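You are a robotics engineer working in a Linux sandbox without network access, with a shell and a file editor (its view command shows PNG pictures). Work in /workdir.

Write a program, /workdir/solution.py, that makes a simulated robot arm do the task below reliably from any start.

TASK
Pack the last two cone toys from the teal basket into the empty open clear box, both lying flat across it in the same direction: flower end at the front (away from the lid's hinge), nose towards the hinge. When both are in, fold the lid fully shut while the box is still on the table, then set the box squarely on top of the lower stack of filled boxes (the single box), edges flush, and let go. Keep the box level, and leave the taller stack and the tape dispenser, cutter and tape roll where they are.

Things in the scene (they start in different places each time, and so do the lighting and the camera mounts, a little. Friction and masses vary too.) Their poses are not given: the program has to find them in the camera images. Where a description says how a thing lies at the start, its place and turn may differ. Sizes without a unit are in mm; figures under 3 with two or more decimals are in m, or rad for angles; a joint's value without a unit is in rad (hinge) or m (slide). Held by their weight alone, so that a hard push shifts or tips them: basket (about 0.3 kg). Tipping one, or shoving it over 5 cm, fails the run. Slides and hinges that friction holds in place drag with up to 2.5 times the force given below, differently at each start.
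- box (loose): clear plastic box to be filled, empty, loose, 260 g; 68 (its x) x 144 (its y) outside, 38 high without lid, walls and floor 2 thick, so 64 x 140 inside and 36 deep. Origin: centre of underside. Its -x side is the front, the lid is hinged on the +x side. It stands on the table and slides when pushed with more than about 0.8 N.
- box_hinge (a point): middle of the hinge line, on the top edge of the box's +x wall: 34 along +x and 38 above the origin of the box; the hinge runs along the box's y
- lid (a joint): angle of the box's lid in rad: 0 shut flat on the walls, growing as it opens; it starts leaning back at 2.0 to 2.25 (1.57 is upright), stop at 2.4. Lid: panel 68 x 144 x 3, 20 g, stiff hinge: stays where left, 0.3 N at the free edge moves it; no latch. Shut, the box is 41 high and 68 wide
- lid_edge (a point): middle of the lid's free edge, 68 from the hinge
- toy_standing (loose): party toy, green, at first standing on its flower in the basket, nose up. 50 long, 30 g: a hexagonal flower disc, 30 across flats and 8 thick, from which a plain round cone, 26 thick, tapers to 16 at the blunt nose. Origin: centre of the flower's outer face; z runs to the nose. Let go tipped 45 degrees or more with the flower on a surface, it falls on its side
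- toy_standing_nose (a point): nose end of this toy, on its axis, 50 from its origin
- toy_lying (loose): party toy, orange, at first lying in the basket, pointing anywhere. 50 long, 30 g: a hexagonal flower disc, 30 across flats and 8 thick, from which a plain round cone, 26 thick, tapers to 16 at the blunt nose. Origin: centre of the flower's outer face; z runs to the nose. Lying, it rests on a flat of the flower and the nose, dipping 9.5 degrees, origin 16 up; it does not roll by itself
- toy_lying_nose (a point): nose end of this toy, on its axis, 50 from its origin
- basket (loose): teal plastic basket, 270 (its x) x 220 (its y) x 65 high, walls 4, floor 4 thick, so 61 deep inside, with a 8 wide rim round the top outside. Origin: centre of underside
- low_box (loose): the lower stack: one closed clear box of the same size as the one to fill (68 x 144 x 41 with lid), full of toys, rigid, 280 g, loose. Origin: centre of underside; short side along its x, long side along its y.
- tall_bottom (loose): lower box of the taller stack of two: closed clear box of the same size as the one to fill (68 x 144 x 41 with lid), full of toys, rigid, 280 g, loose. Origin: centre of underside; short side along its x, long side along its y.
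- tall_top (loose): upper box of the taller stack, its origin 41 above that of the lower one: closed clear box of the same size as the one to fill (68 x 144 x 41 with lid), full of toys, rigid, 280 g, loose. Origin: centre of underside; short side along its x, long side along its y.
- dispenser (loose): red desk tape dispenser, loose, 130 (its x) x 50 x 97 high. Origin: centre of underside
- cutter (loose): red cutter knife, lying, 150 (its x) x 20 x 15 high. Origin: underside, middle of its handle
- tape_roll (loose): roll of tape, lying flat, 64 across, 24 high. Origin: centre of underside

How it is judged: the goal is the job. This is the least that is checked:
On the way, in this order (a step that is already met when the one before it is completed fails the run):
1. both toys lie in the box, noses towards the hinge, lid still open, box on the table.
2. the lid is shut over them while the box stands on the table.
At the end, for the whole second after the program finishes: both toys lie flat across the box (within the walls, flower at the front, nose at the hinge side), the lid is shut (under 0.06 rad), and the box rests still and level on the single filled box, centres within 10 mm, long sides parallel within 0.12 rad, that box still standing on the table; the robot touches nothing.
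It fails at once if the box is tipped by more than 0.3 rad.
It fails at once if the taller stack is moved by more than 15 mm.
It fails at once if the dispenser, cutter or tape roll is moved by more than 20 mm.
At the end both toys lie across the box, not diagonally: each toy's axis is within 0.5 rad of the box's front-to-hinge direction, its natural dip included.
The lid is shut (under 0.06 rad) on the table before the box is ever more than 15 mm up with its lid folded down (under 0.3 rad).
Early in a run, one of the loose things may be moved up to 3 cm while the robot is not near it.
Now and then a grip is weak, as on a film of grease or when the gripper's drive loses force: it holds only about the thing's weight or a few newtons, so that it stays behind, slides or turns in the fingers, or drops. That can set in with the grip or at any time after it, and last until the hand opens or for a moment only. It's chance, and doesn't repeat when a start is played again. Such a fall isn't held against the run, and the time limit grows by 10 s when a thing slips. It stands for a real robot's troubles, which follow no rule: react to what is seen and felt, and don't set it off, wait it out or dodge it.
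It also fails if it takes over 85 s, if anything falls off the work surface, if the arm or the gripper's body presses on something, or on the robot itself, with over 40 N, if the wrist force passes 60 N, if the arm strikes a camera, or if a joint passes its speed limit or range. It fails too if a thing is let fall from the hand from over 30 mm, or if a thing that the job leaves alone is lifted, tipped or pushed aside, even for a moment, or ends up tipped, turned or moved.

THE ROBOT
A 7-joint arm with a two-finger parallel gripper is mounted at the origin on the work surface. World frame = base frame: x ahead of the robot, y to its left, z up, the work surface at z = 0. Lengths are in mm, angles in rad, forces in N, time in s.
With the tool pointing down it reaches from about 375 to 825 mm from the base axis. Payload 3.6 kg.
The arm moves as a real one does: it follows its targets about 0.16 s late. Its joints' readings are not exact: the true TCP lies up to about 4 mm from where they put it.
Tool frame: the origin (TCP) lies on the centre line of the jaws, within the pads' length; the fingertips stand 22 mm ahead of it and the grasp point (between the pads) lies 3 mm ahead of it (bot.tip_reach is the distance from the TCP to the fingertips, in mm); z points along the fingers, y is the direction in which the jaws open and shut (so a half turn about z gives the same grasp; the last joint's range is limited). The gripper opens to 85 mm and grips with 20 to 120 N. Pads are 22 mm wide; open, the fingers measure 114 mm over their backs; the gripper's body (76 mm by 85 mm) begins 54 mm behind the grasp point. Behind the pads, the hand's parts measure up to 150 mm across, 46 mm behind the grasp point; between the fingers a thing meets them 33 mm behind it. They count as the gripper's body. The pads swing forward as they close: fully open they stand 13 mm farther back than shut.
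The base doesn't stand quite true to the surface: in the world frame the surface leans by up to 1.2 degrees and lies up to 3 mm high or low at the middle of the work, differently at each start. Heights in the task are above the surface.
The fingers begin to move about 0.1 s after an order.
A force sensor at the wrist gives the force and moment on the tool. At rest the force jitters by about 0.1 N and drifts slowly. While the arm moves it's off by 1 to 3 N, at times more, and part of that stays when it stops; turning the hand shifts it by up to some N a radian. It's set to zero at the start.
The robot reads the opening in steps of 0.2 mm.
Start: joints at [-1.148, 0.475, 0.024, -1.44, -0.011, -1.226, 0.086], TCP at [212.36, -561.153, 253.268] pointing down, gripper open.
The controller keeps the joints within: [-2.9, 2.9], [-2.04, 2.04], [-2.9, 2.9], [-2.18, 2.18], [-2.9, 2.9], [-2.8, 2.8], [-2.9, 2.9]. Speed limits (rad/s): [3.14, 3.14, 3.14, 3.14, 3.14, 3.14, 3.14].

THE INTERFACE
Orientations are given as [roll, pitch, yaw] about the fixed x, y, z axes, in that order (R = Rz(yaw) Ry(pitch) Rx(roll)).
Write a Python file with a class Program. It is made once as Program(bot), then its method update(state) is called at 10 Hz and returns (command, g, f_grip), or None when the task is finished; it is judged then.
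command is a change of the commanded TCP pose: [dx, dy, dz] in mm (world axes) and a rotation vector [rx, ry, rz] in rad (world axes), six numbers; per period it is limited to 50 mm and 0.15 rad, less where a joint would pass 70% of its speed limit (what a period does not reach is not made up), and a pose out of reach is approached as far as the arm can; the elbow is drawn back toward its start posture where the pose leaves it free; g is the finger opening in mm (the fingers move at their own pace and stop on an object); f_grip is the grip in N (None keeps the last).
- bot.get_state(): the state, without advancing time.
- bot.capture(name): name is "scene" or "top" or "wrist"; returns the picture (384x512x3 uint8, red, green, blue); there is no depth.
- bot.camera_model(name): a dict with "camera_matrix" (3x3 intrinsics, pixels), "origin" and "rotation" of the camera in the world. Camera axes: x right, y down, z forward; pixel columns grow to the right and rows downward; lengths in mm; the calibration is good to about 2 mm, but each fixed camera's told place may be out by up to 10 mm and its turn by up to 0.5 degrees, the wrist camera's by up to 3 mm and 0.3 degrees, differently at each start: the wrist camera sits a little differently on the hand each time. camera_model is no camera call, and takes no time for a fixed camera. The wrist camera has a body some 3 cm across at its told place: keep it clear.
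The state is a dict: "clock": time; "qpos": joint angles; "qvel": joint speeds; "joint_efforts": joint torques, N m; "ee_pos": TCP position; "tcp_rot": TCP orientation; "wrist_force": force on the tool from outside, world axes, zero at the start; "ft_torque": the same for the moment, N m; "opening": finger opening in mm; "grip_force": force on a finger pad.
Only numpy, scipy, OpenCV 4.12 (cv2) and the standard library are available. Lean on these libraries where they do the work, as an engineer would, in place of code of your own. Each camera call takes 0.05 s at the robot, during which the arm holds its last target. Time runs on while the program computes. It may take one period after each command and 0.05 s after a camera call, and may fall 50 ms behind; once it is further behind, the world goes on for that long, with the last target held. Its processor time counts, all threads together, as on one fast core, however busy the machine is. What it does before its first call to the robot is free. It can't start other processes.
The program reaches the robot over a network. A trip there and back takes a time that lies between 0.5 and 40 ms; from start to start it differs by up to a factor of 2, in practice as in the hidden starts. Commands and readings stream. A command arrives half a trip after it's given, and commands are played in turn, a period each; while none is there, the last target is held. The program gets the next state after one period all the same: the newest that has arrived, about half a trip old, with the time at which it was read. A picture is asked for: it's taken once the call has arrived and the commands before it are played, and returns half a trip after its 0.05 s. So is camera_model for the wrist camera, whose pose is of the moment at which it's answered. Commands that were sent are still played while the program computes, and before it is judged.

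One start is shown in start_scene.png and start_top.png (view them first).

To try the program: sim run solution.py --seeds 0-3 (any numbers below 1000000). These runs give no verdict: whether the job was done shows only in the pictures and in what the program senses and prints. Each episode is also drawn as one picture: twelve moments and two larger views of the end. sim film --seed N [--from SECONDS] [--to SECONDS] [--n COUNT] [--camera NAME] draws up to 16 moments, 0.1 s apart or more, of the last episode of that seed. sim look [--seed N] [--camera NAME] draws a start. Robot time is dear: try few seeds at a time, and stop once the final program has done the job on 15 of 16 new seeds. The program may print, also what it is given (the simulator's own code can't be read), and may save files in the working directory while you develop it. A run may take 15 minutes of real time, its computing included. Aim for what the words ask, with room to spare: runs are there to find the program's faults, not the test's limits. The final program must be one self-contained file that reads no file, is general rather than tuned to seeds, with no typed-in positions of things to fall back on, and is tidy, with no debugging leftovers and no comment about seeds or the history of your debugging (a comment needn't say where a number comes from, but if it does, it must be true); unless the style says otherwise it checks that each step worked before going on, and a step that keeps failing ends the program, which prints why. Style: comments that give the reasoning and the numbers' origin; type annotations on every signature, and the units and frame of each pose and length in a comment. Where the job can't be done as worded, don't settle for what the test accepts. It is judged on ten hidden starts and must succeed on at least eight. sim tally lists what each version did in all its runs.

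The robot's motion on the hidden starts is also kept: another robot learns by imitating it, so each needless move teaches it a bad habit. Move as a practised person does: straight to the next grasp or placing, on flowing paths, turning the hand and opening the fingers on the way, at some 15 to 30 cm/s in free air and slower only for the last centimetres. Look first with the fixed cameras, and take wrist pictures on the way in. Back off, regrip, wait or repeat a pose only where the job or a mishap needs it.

```bash
cd /workdir; ls -la; sim --help; nproc; python3 -V
```

View /workdir/start_scene.png

View /workdir/start_top.png

```text
total 528
drwxr-xr-x  3 agent agent   4096 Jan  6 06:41 .
drwxr-xr-x 23 root  root    4096 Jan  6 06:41 ..
drwxr-xr-x  2 agent agent   4096 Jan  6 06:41 pics
-rw-r--r--  1 agent agent 282686 Jan  1  1970 start_scene.png
-rw-r--r--  1 agent agent 240405 Jan  1  1970 start_top.png
usage: sim [-h] {run,look,film,tally} ...

positional arguments:
  {run,look,film,tally}

options:
  -h, --help            show this help message and exit
4
Python 3.13.15
```

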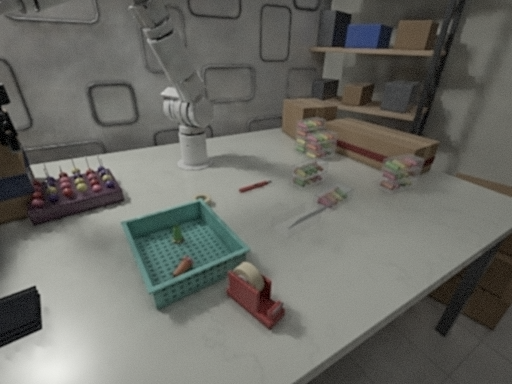

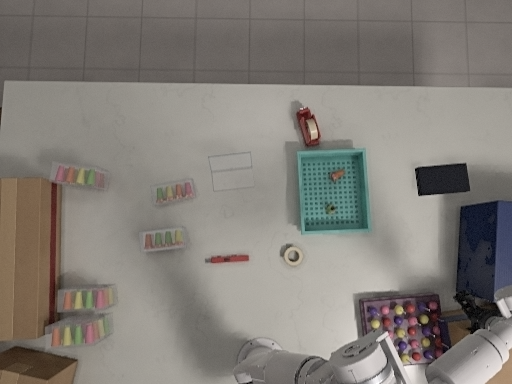

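```bash
cd /workdir; for c in run look film tally; do sim $c --help; done; ls pics; python3 -c "import cv2,scipy,numpy;print(cv2.__version__,scipy.__version__,numpy.__version__)"; pip list 2>/dev/null; sim look --seed 1; sim look --seed 1 --camera top;  ls pics
```

```text
usage: sim run [-h] [--seeds SEEDS] [--film] program

positional arguments:
  program

options:
  -h, --help     show this help message and exit
  --seeds SEEDS
  --film
usage: sim look [-h] [--seed SEED] [--camera CAMERA]

options:
  -h, --help       show this help message and exit
  --seed SEED
  --camera CAMERA
usage: sim film [-h] [--seed SEED] [--from START] [--to STOP] [--n N]
                [--camera CAMERA]

options:
  -h, --help       show this help message and exit
  --seed SEED
  --from START
  --to STOP
  --n N
  --camera CAMERA
usage: sim tally [-h] [program]

positional arguments:
  program

options:
  -h, --help  show this help message and exit
4.12.0 1.16.1 2.3.5
picture: /workdir/pics/look_1.png
picture: /workdir/pics/look_2.png
look_1.png
look_2.png
```

View /workdir/pics/look_1.png

View /workdir/pics/look_2.png

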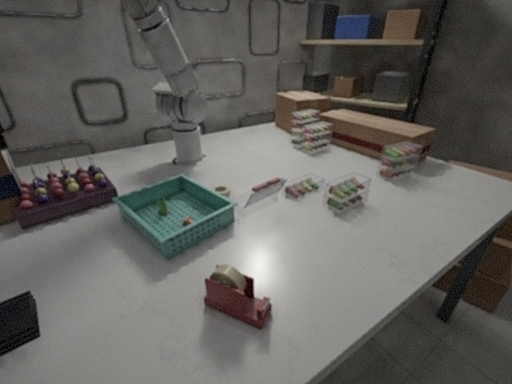

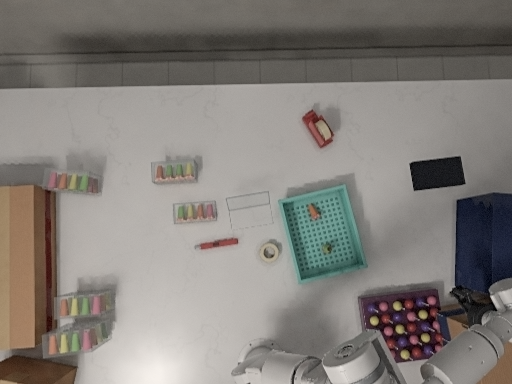

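```bash
cd /workdir; mkdir -p data; cat > probe0.py <<'E'
import numpy as np, pickle, os, time, glob
class Program:
    def __init__(self, bot):
        self.bot=bot
    def update(self, s):
        b=self.bot
        d={'state':s}
        for n in ('top','scene','wrist'):
            d[n]=[b.capture(n) for _ in range(3 if n!='wrist' else 1)]; d[n+'_m']=b.camera_model(n)
        k=str(time.time())
        pickle.dump(d,open('/workdir/data/s_%s.pkl'%k,'wb'))
        print(k, s); print({n:d[n+'_m'] for n in ('top','scene','wrist')}); print(b.get_state()['clock'], [a for a in dir(b) if a[0]!='_'], b.tip_reach)
        return None
E
time sim run probe0.py --seeds 0-1; ls data pics
```

```text
seed 0: ran (1.79 s)
  peaks (forces smoothed over 0.04 s; joint_speed as a share of its limit): {'wrist_N': 0.14, 'joint_speed': 0.0}
  printed:
    1799217708.3156354 {'clock': 0.0, 'qpos': array([-1.14463558,  0.47554342,  0.0264132 , -1.44041147, -0.00818961,
           -1.2256133 ,  0.08560141]), 'qvel': array([-0.00326548, -0.00189186, -0.00319198,  0.00034316,  0.00122743,
            0.00569621,  0.0006033 ]), 'joint_efforts': array([-2.29353855e-01, -4.80870898e+01, -2.45691928e+00,  1.90024792e+01,
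           -1.22313653e+00,  1.13586967e-01,  2.45993777e-02]), 'ee_pos': array([ 216.71031177, -559.59921728,  252.89191984]), 'tcp_rot': array([-3.13720806e+00,  1.84485421e-04, -1.20357496e+00]), 'wrist_force': array([0., 0., 0.]), 'ft_torque': array([-0.00262878, -0.0017004 , -0.00395411]), 'grip_force': 0.0, 'opening': 85.47}
    {'top': {'camera_matrix': array([[394.90276728,   0.        , 258.4514626 ],
           [  0.        , 394.90276728, 194.85611045],
           [  0.        ,   0.        ,   1.        ]]), 'origin': array([ 434.57731955,  -19.11244243, 1362.15313581]), 'rotation': array([-3.04132886,  0.00978542, -1.58098681])}, 'scene': {'camera_matrix': array([[267.76360716,   0.        , 261.09344419],
           [  0.        , 267.76360716, 192.00154848],
           [  0.        ,   0.        ,   1.        ]]), 'origin': array([1116.52664951, -366.85632667,  497.73802966]), 'rotation': array([-2.11608131, -0.01370987,  0.99922479])}, 'wrist': {'camera_matrix': array([[341.14396656,   0.        , 261.28214287],
           [  0.        , 341.14396656, 191.03384582],
           [  0.        ,   0.        ,   1.        ]]), 'origin': array([ 234.41732848, -629.27423046,  372.76532822]), 'rotation': array([ 2.85588614,  0.00415352, -2.77559023])}}
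    0.4833 ['IKError', 'camera_model', 'capture', 'get_state', 'tip_reach'] 22.0
seed 1: ran (1.75 s)
  peaks (forces smoothed over 0.04 s; joint_speed as a share of its limit): {'wrist_N': 0.33, 'joint_speed': 0.0}
  printed:
    1799217706.7985332 {'clock': 0.0, 'qpos': array([-1.15218731,  0.47920608,  0.02645553, -1.44378142, -0.00819201,
           -1.22555666,  0.08423089]), 'qvel': array([-0.00198254, -0.00114429,  0.00459853,  0.00352674,  0.00266484,
            0.00295094,  0.00144901]), 'joint_efforts': array([ 4.55815339e-01, -3.66888081e+01, -2.32690253e+00,  1.36618421e+01,
           -1.16585982e+00,  5.43115075e-02,  2.42245425e-02]), 'ee_pos': array([ 211.90682112, -559.92698592,  249.44682555]), 'tcp_rot': array([-3.13766918,  0.00713822, -1.20967877]), 'wrist_force': array([0., 0., 0.]), 'ft_torque': array([ 0.00390195, -0.00892749,  0.00264129]), 'grip_force': 0.0, 'opening': 85.47}
    {'top': {'camera_matrix': array([[394.90276728,   0.        , 258.4514626 ],
           [  0.        , 394.90276728, 194.85611045],
           [  0.        ,   0.        ,   1.        ]]), 'origin': array([ 434.49050639,    9.64552936, 1379.52328236]), 'rotation': array([-3.04880169,  0.00456568, -1.59083084])}, 'scene': {'camera_matrix': array([[267.76360716,   0.        , 261.09344419],
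           [  0.        , 267.76360716, 192.00154848],
           [  0.        ,   0.        ,   1.        ]]), 'origin': array([1128.35446683, -381.04277022,  447.97871694]), 'rotation': array([-2.06365358e+00,  1.75471882e-04,  9.69497270e-01])}, 'wrist': {'camera_matrix': array([[341.14396656,   0.        , 261.28214287],
           [  0.        , 341.14396656, 191.03384582],
           [  0.        ,   0.        ,   1.        ]]), 'origin': array([ 229.52900245, -630.43891103,  368.73312604]), 'rotation': array([ 2.84874024,  0.00369796, -2.78173463])}}
    0.4417 ['IKError', 'camera_model', 'capture', 'get_state', 'tip_reach'] 22.0
2 run
data:
s_1799217706.7985332.pkl
s_1799217708.3156354.pkl

pics:
look_1.png
look_2.png

real	0m8.726s
user	0m0.036s
sys	0m0.004s
```

```bash
cd /workdir; mv data/s_1799217708* data/s0.pkl; mv data/s_17992177* data/s1.pkl; cat > v.py <<'E'
import pickle,cv2,numpy as np
d=pickle.load(open('data/s0.pkl','rb'));e=pickle.load(open('data/s1.pkl','rb'))
def up(i,f): return cv2.resize(i[...,::-1],None,fx=f,fy=f,interpolation=cv2.INTER_CUBIC)
cv2.imwrite('pics/a.png',np.vstack([up(x['top'][0][90:290,120:400],4) for x in(d,e)]))
cv2.imwrite('pics/b.png',np.vstack([up(x['scene'][0][140:340,100:400],4) for x in(d,e)]))
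cv2.imwrite('pics/c.png',np.hstack([up(x['wrist'][0],1.5) for x in(d,e)]))
print((d['top'][0].astype(float)-d['top'][1]).std(),(d['scene'][0].astype(float)-d['scene'][1]).std())
E
python3 v.py
```

View /workdir/pics/a.png

View /workdir/pics/b.png

View /workdir/pics/c.png

```text
2.153686472345814 4.444377231543693
```

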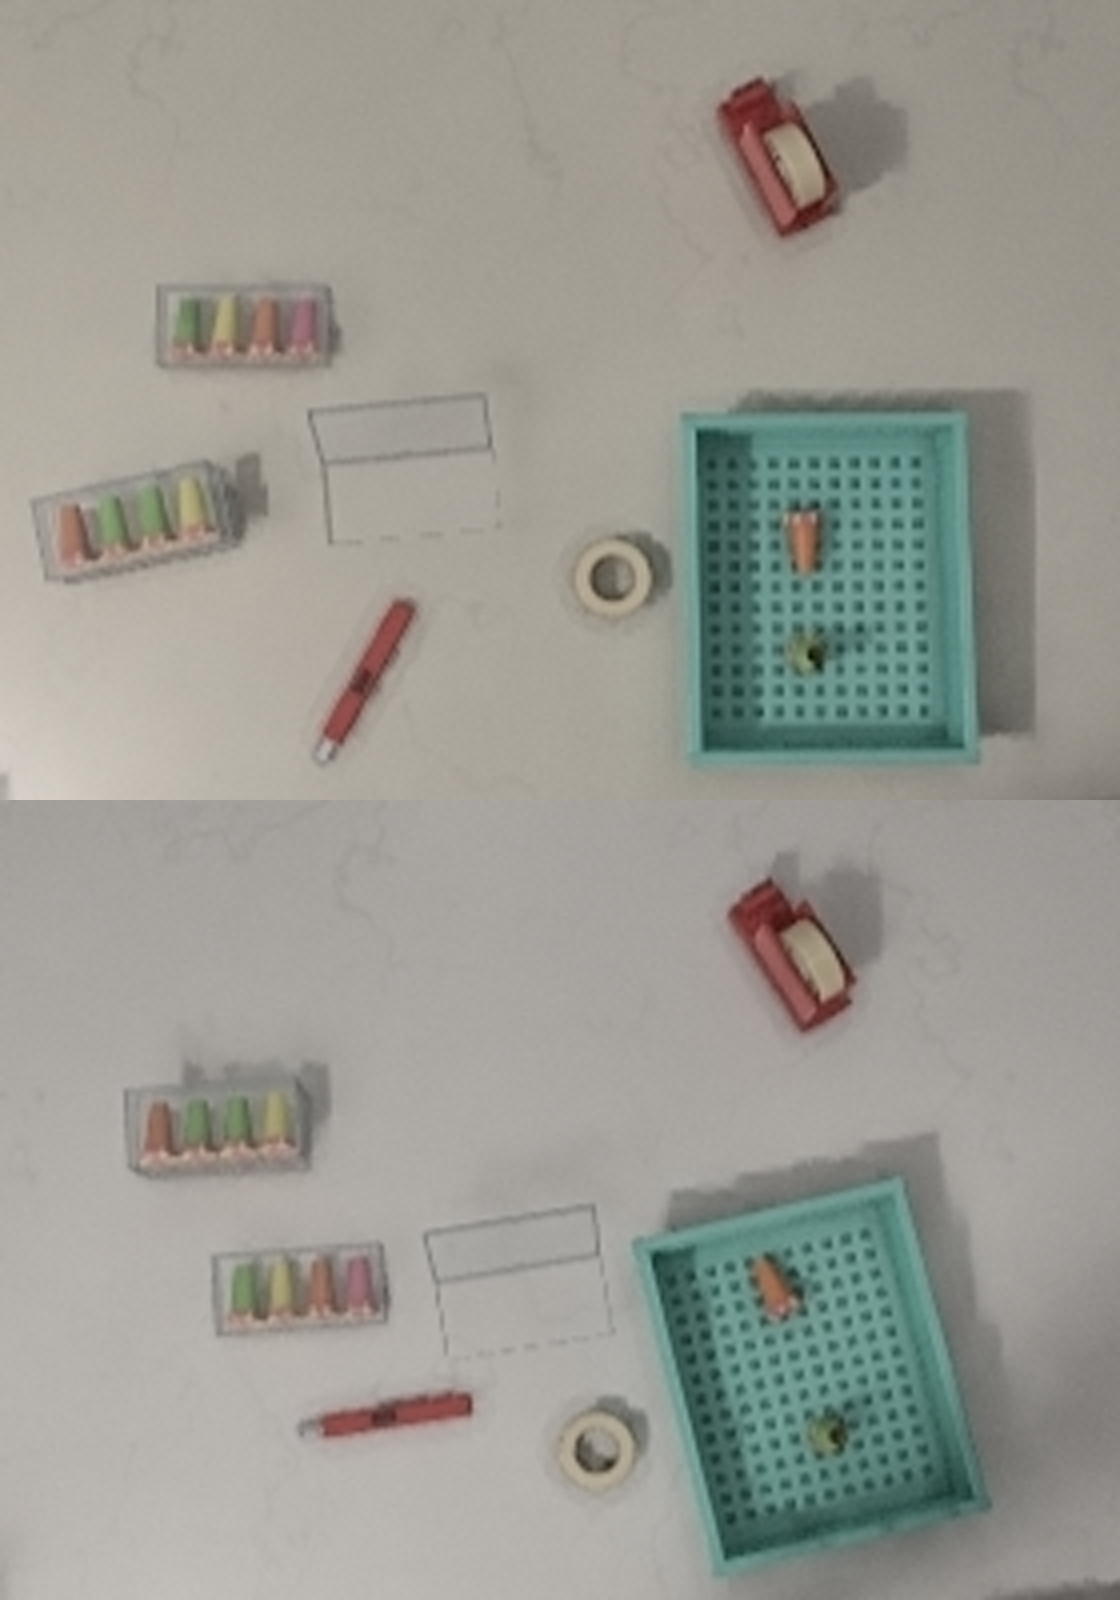

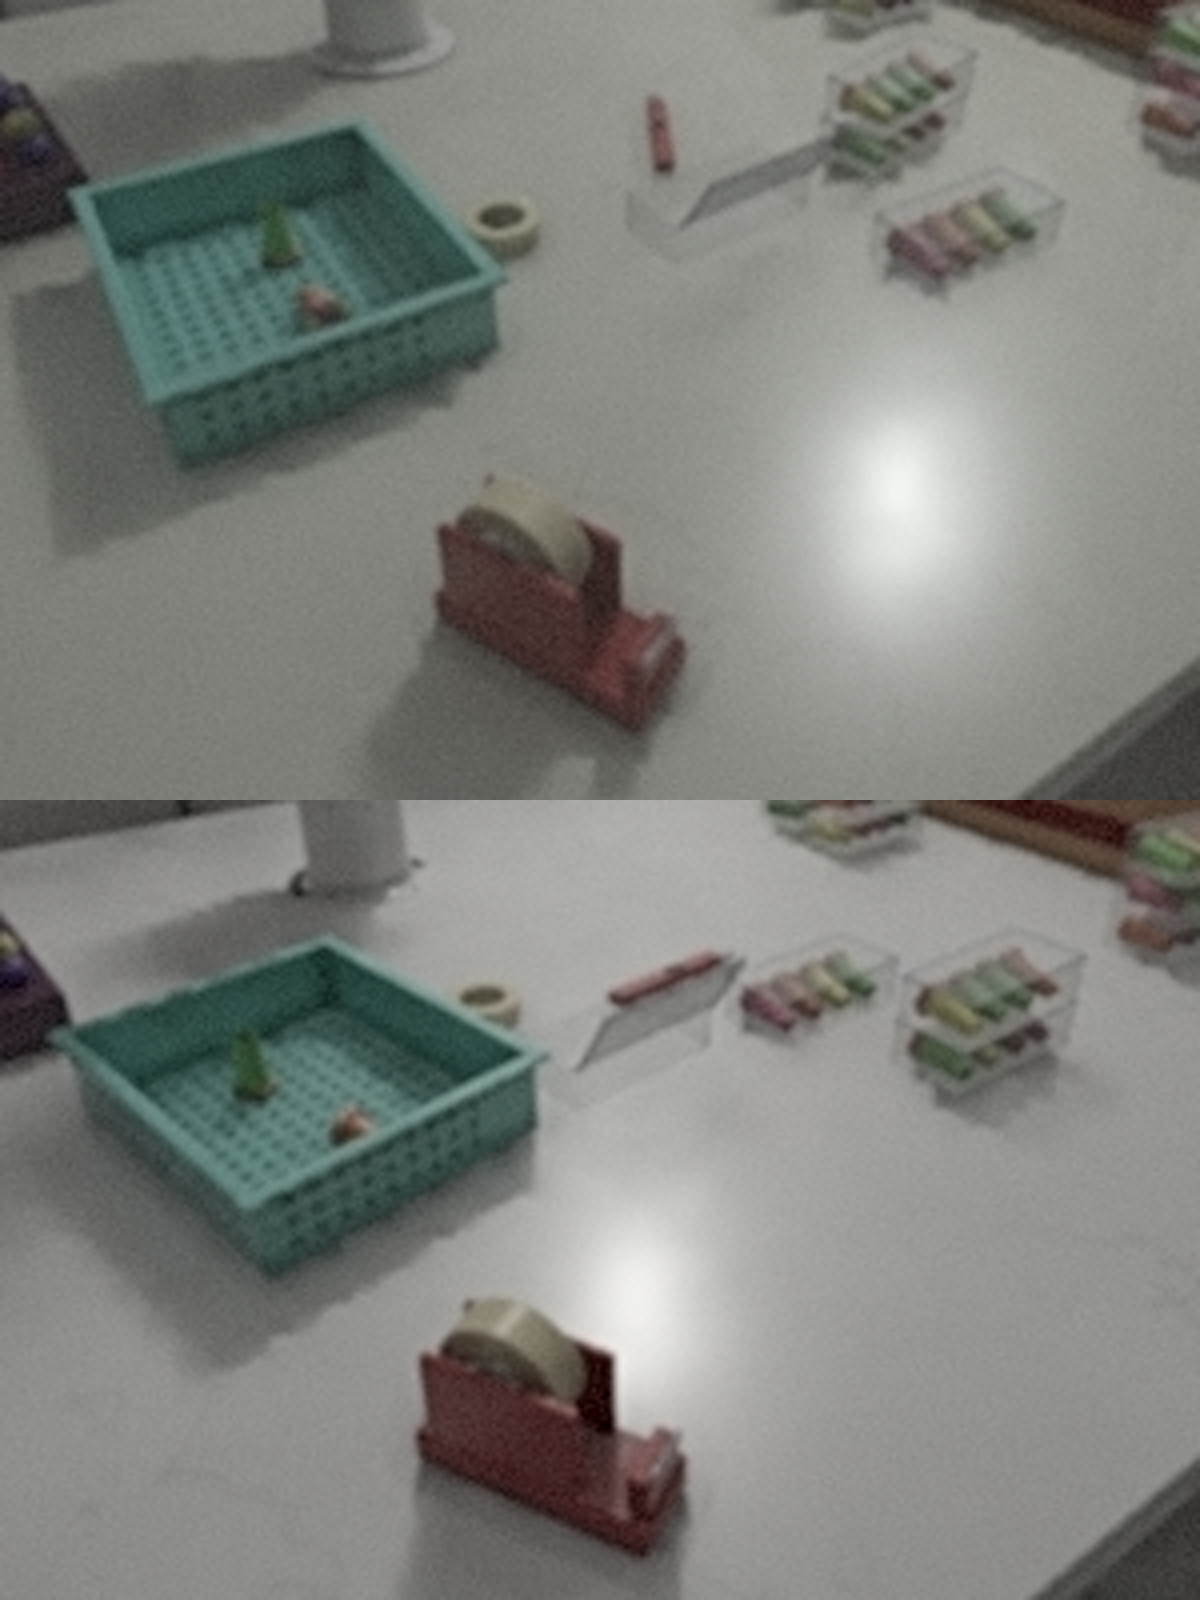

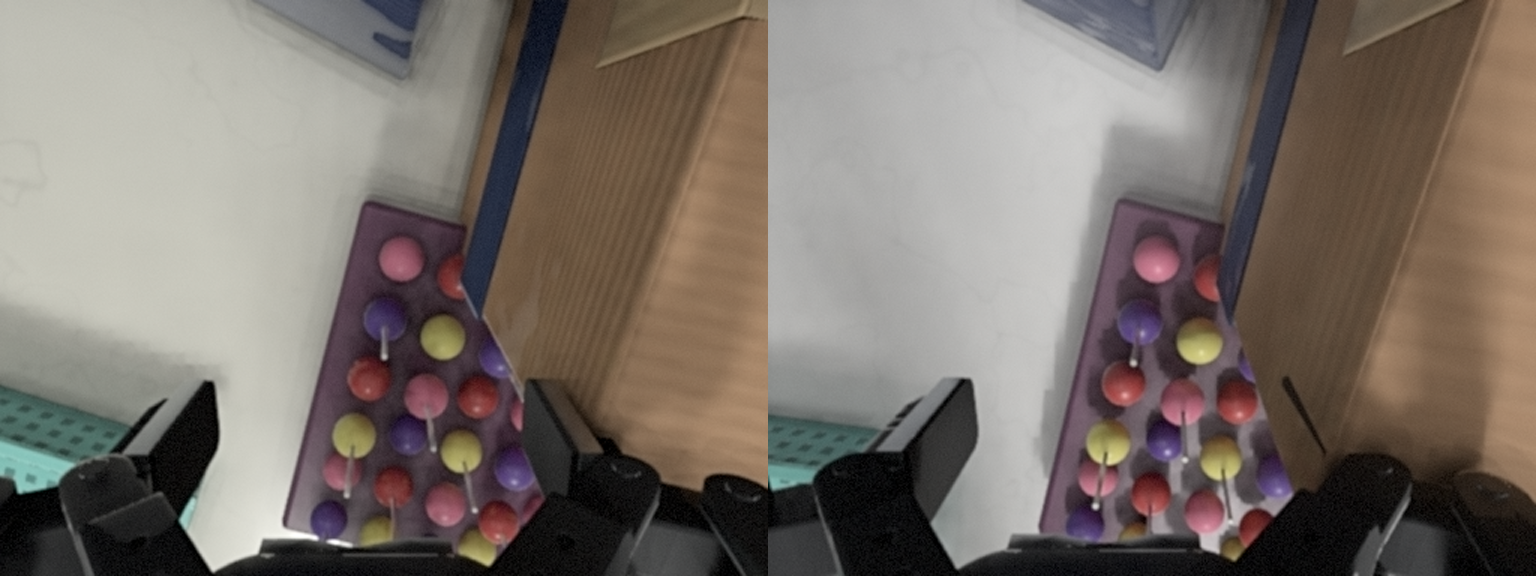

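```bash
cd /workdir; for s in $(seq 2 25); do p=$(sim look --seed $s --camera top | awk '{print $2}'); mv $p data/top_$s.png; done; python3 - <<'E'
import cv2,numpy as np
im=[cv2.resize(cv2.imread(f'data/top_{s}.png')[80:310,110:410],None,fx=1.6,fy=1.6,interpolation=cv2.INTER_CUBIC) for s in range(2,26)]
for k in range(2):
  cv2.imwrite(f'pics/{"ab"[k]}.png',np.vstack([np.hstack(im[12*k+4*r:12*k+4*r+4]) for r in range(3)]))
E
```

View /workdir/pics/a.png

View /workdir/pics/b.png

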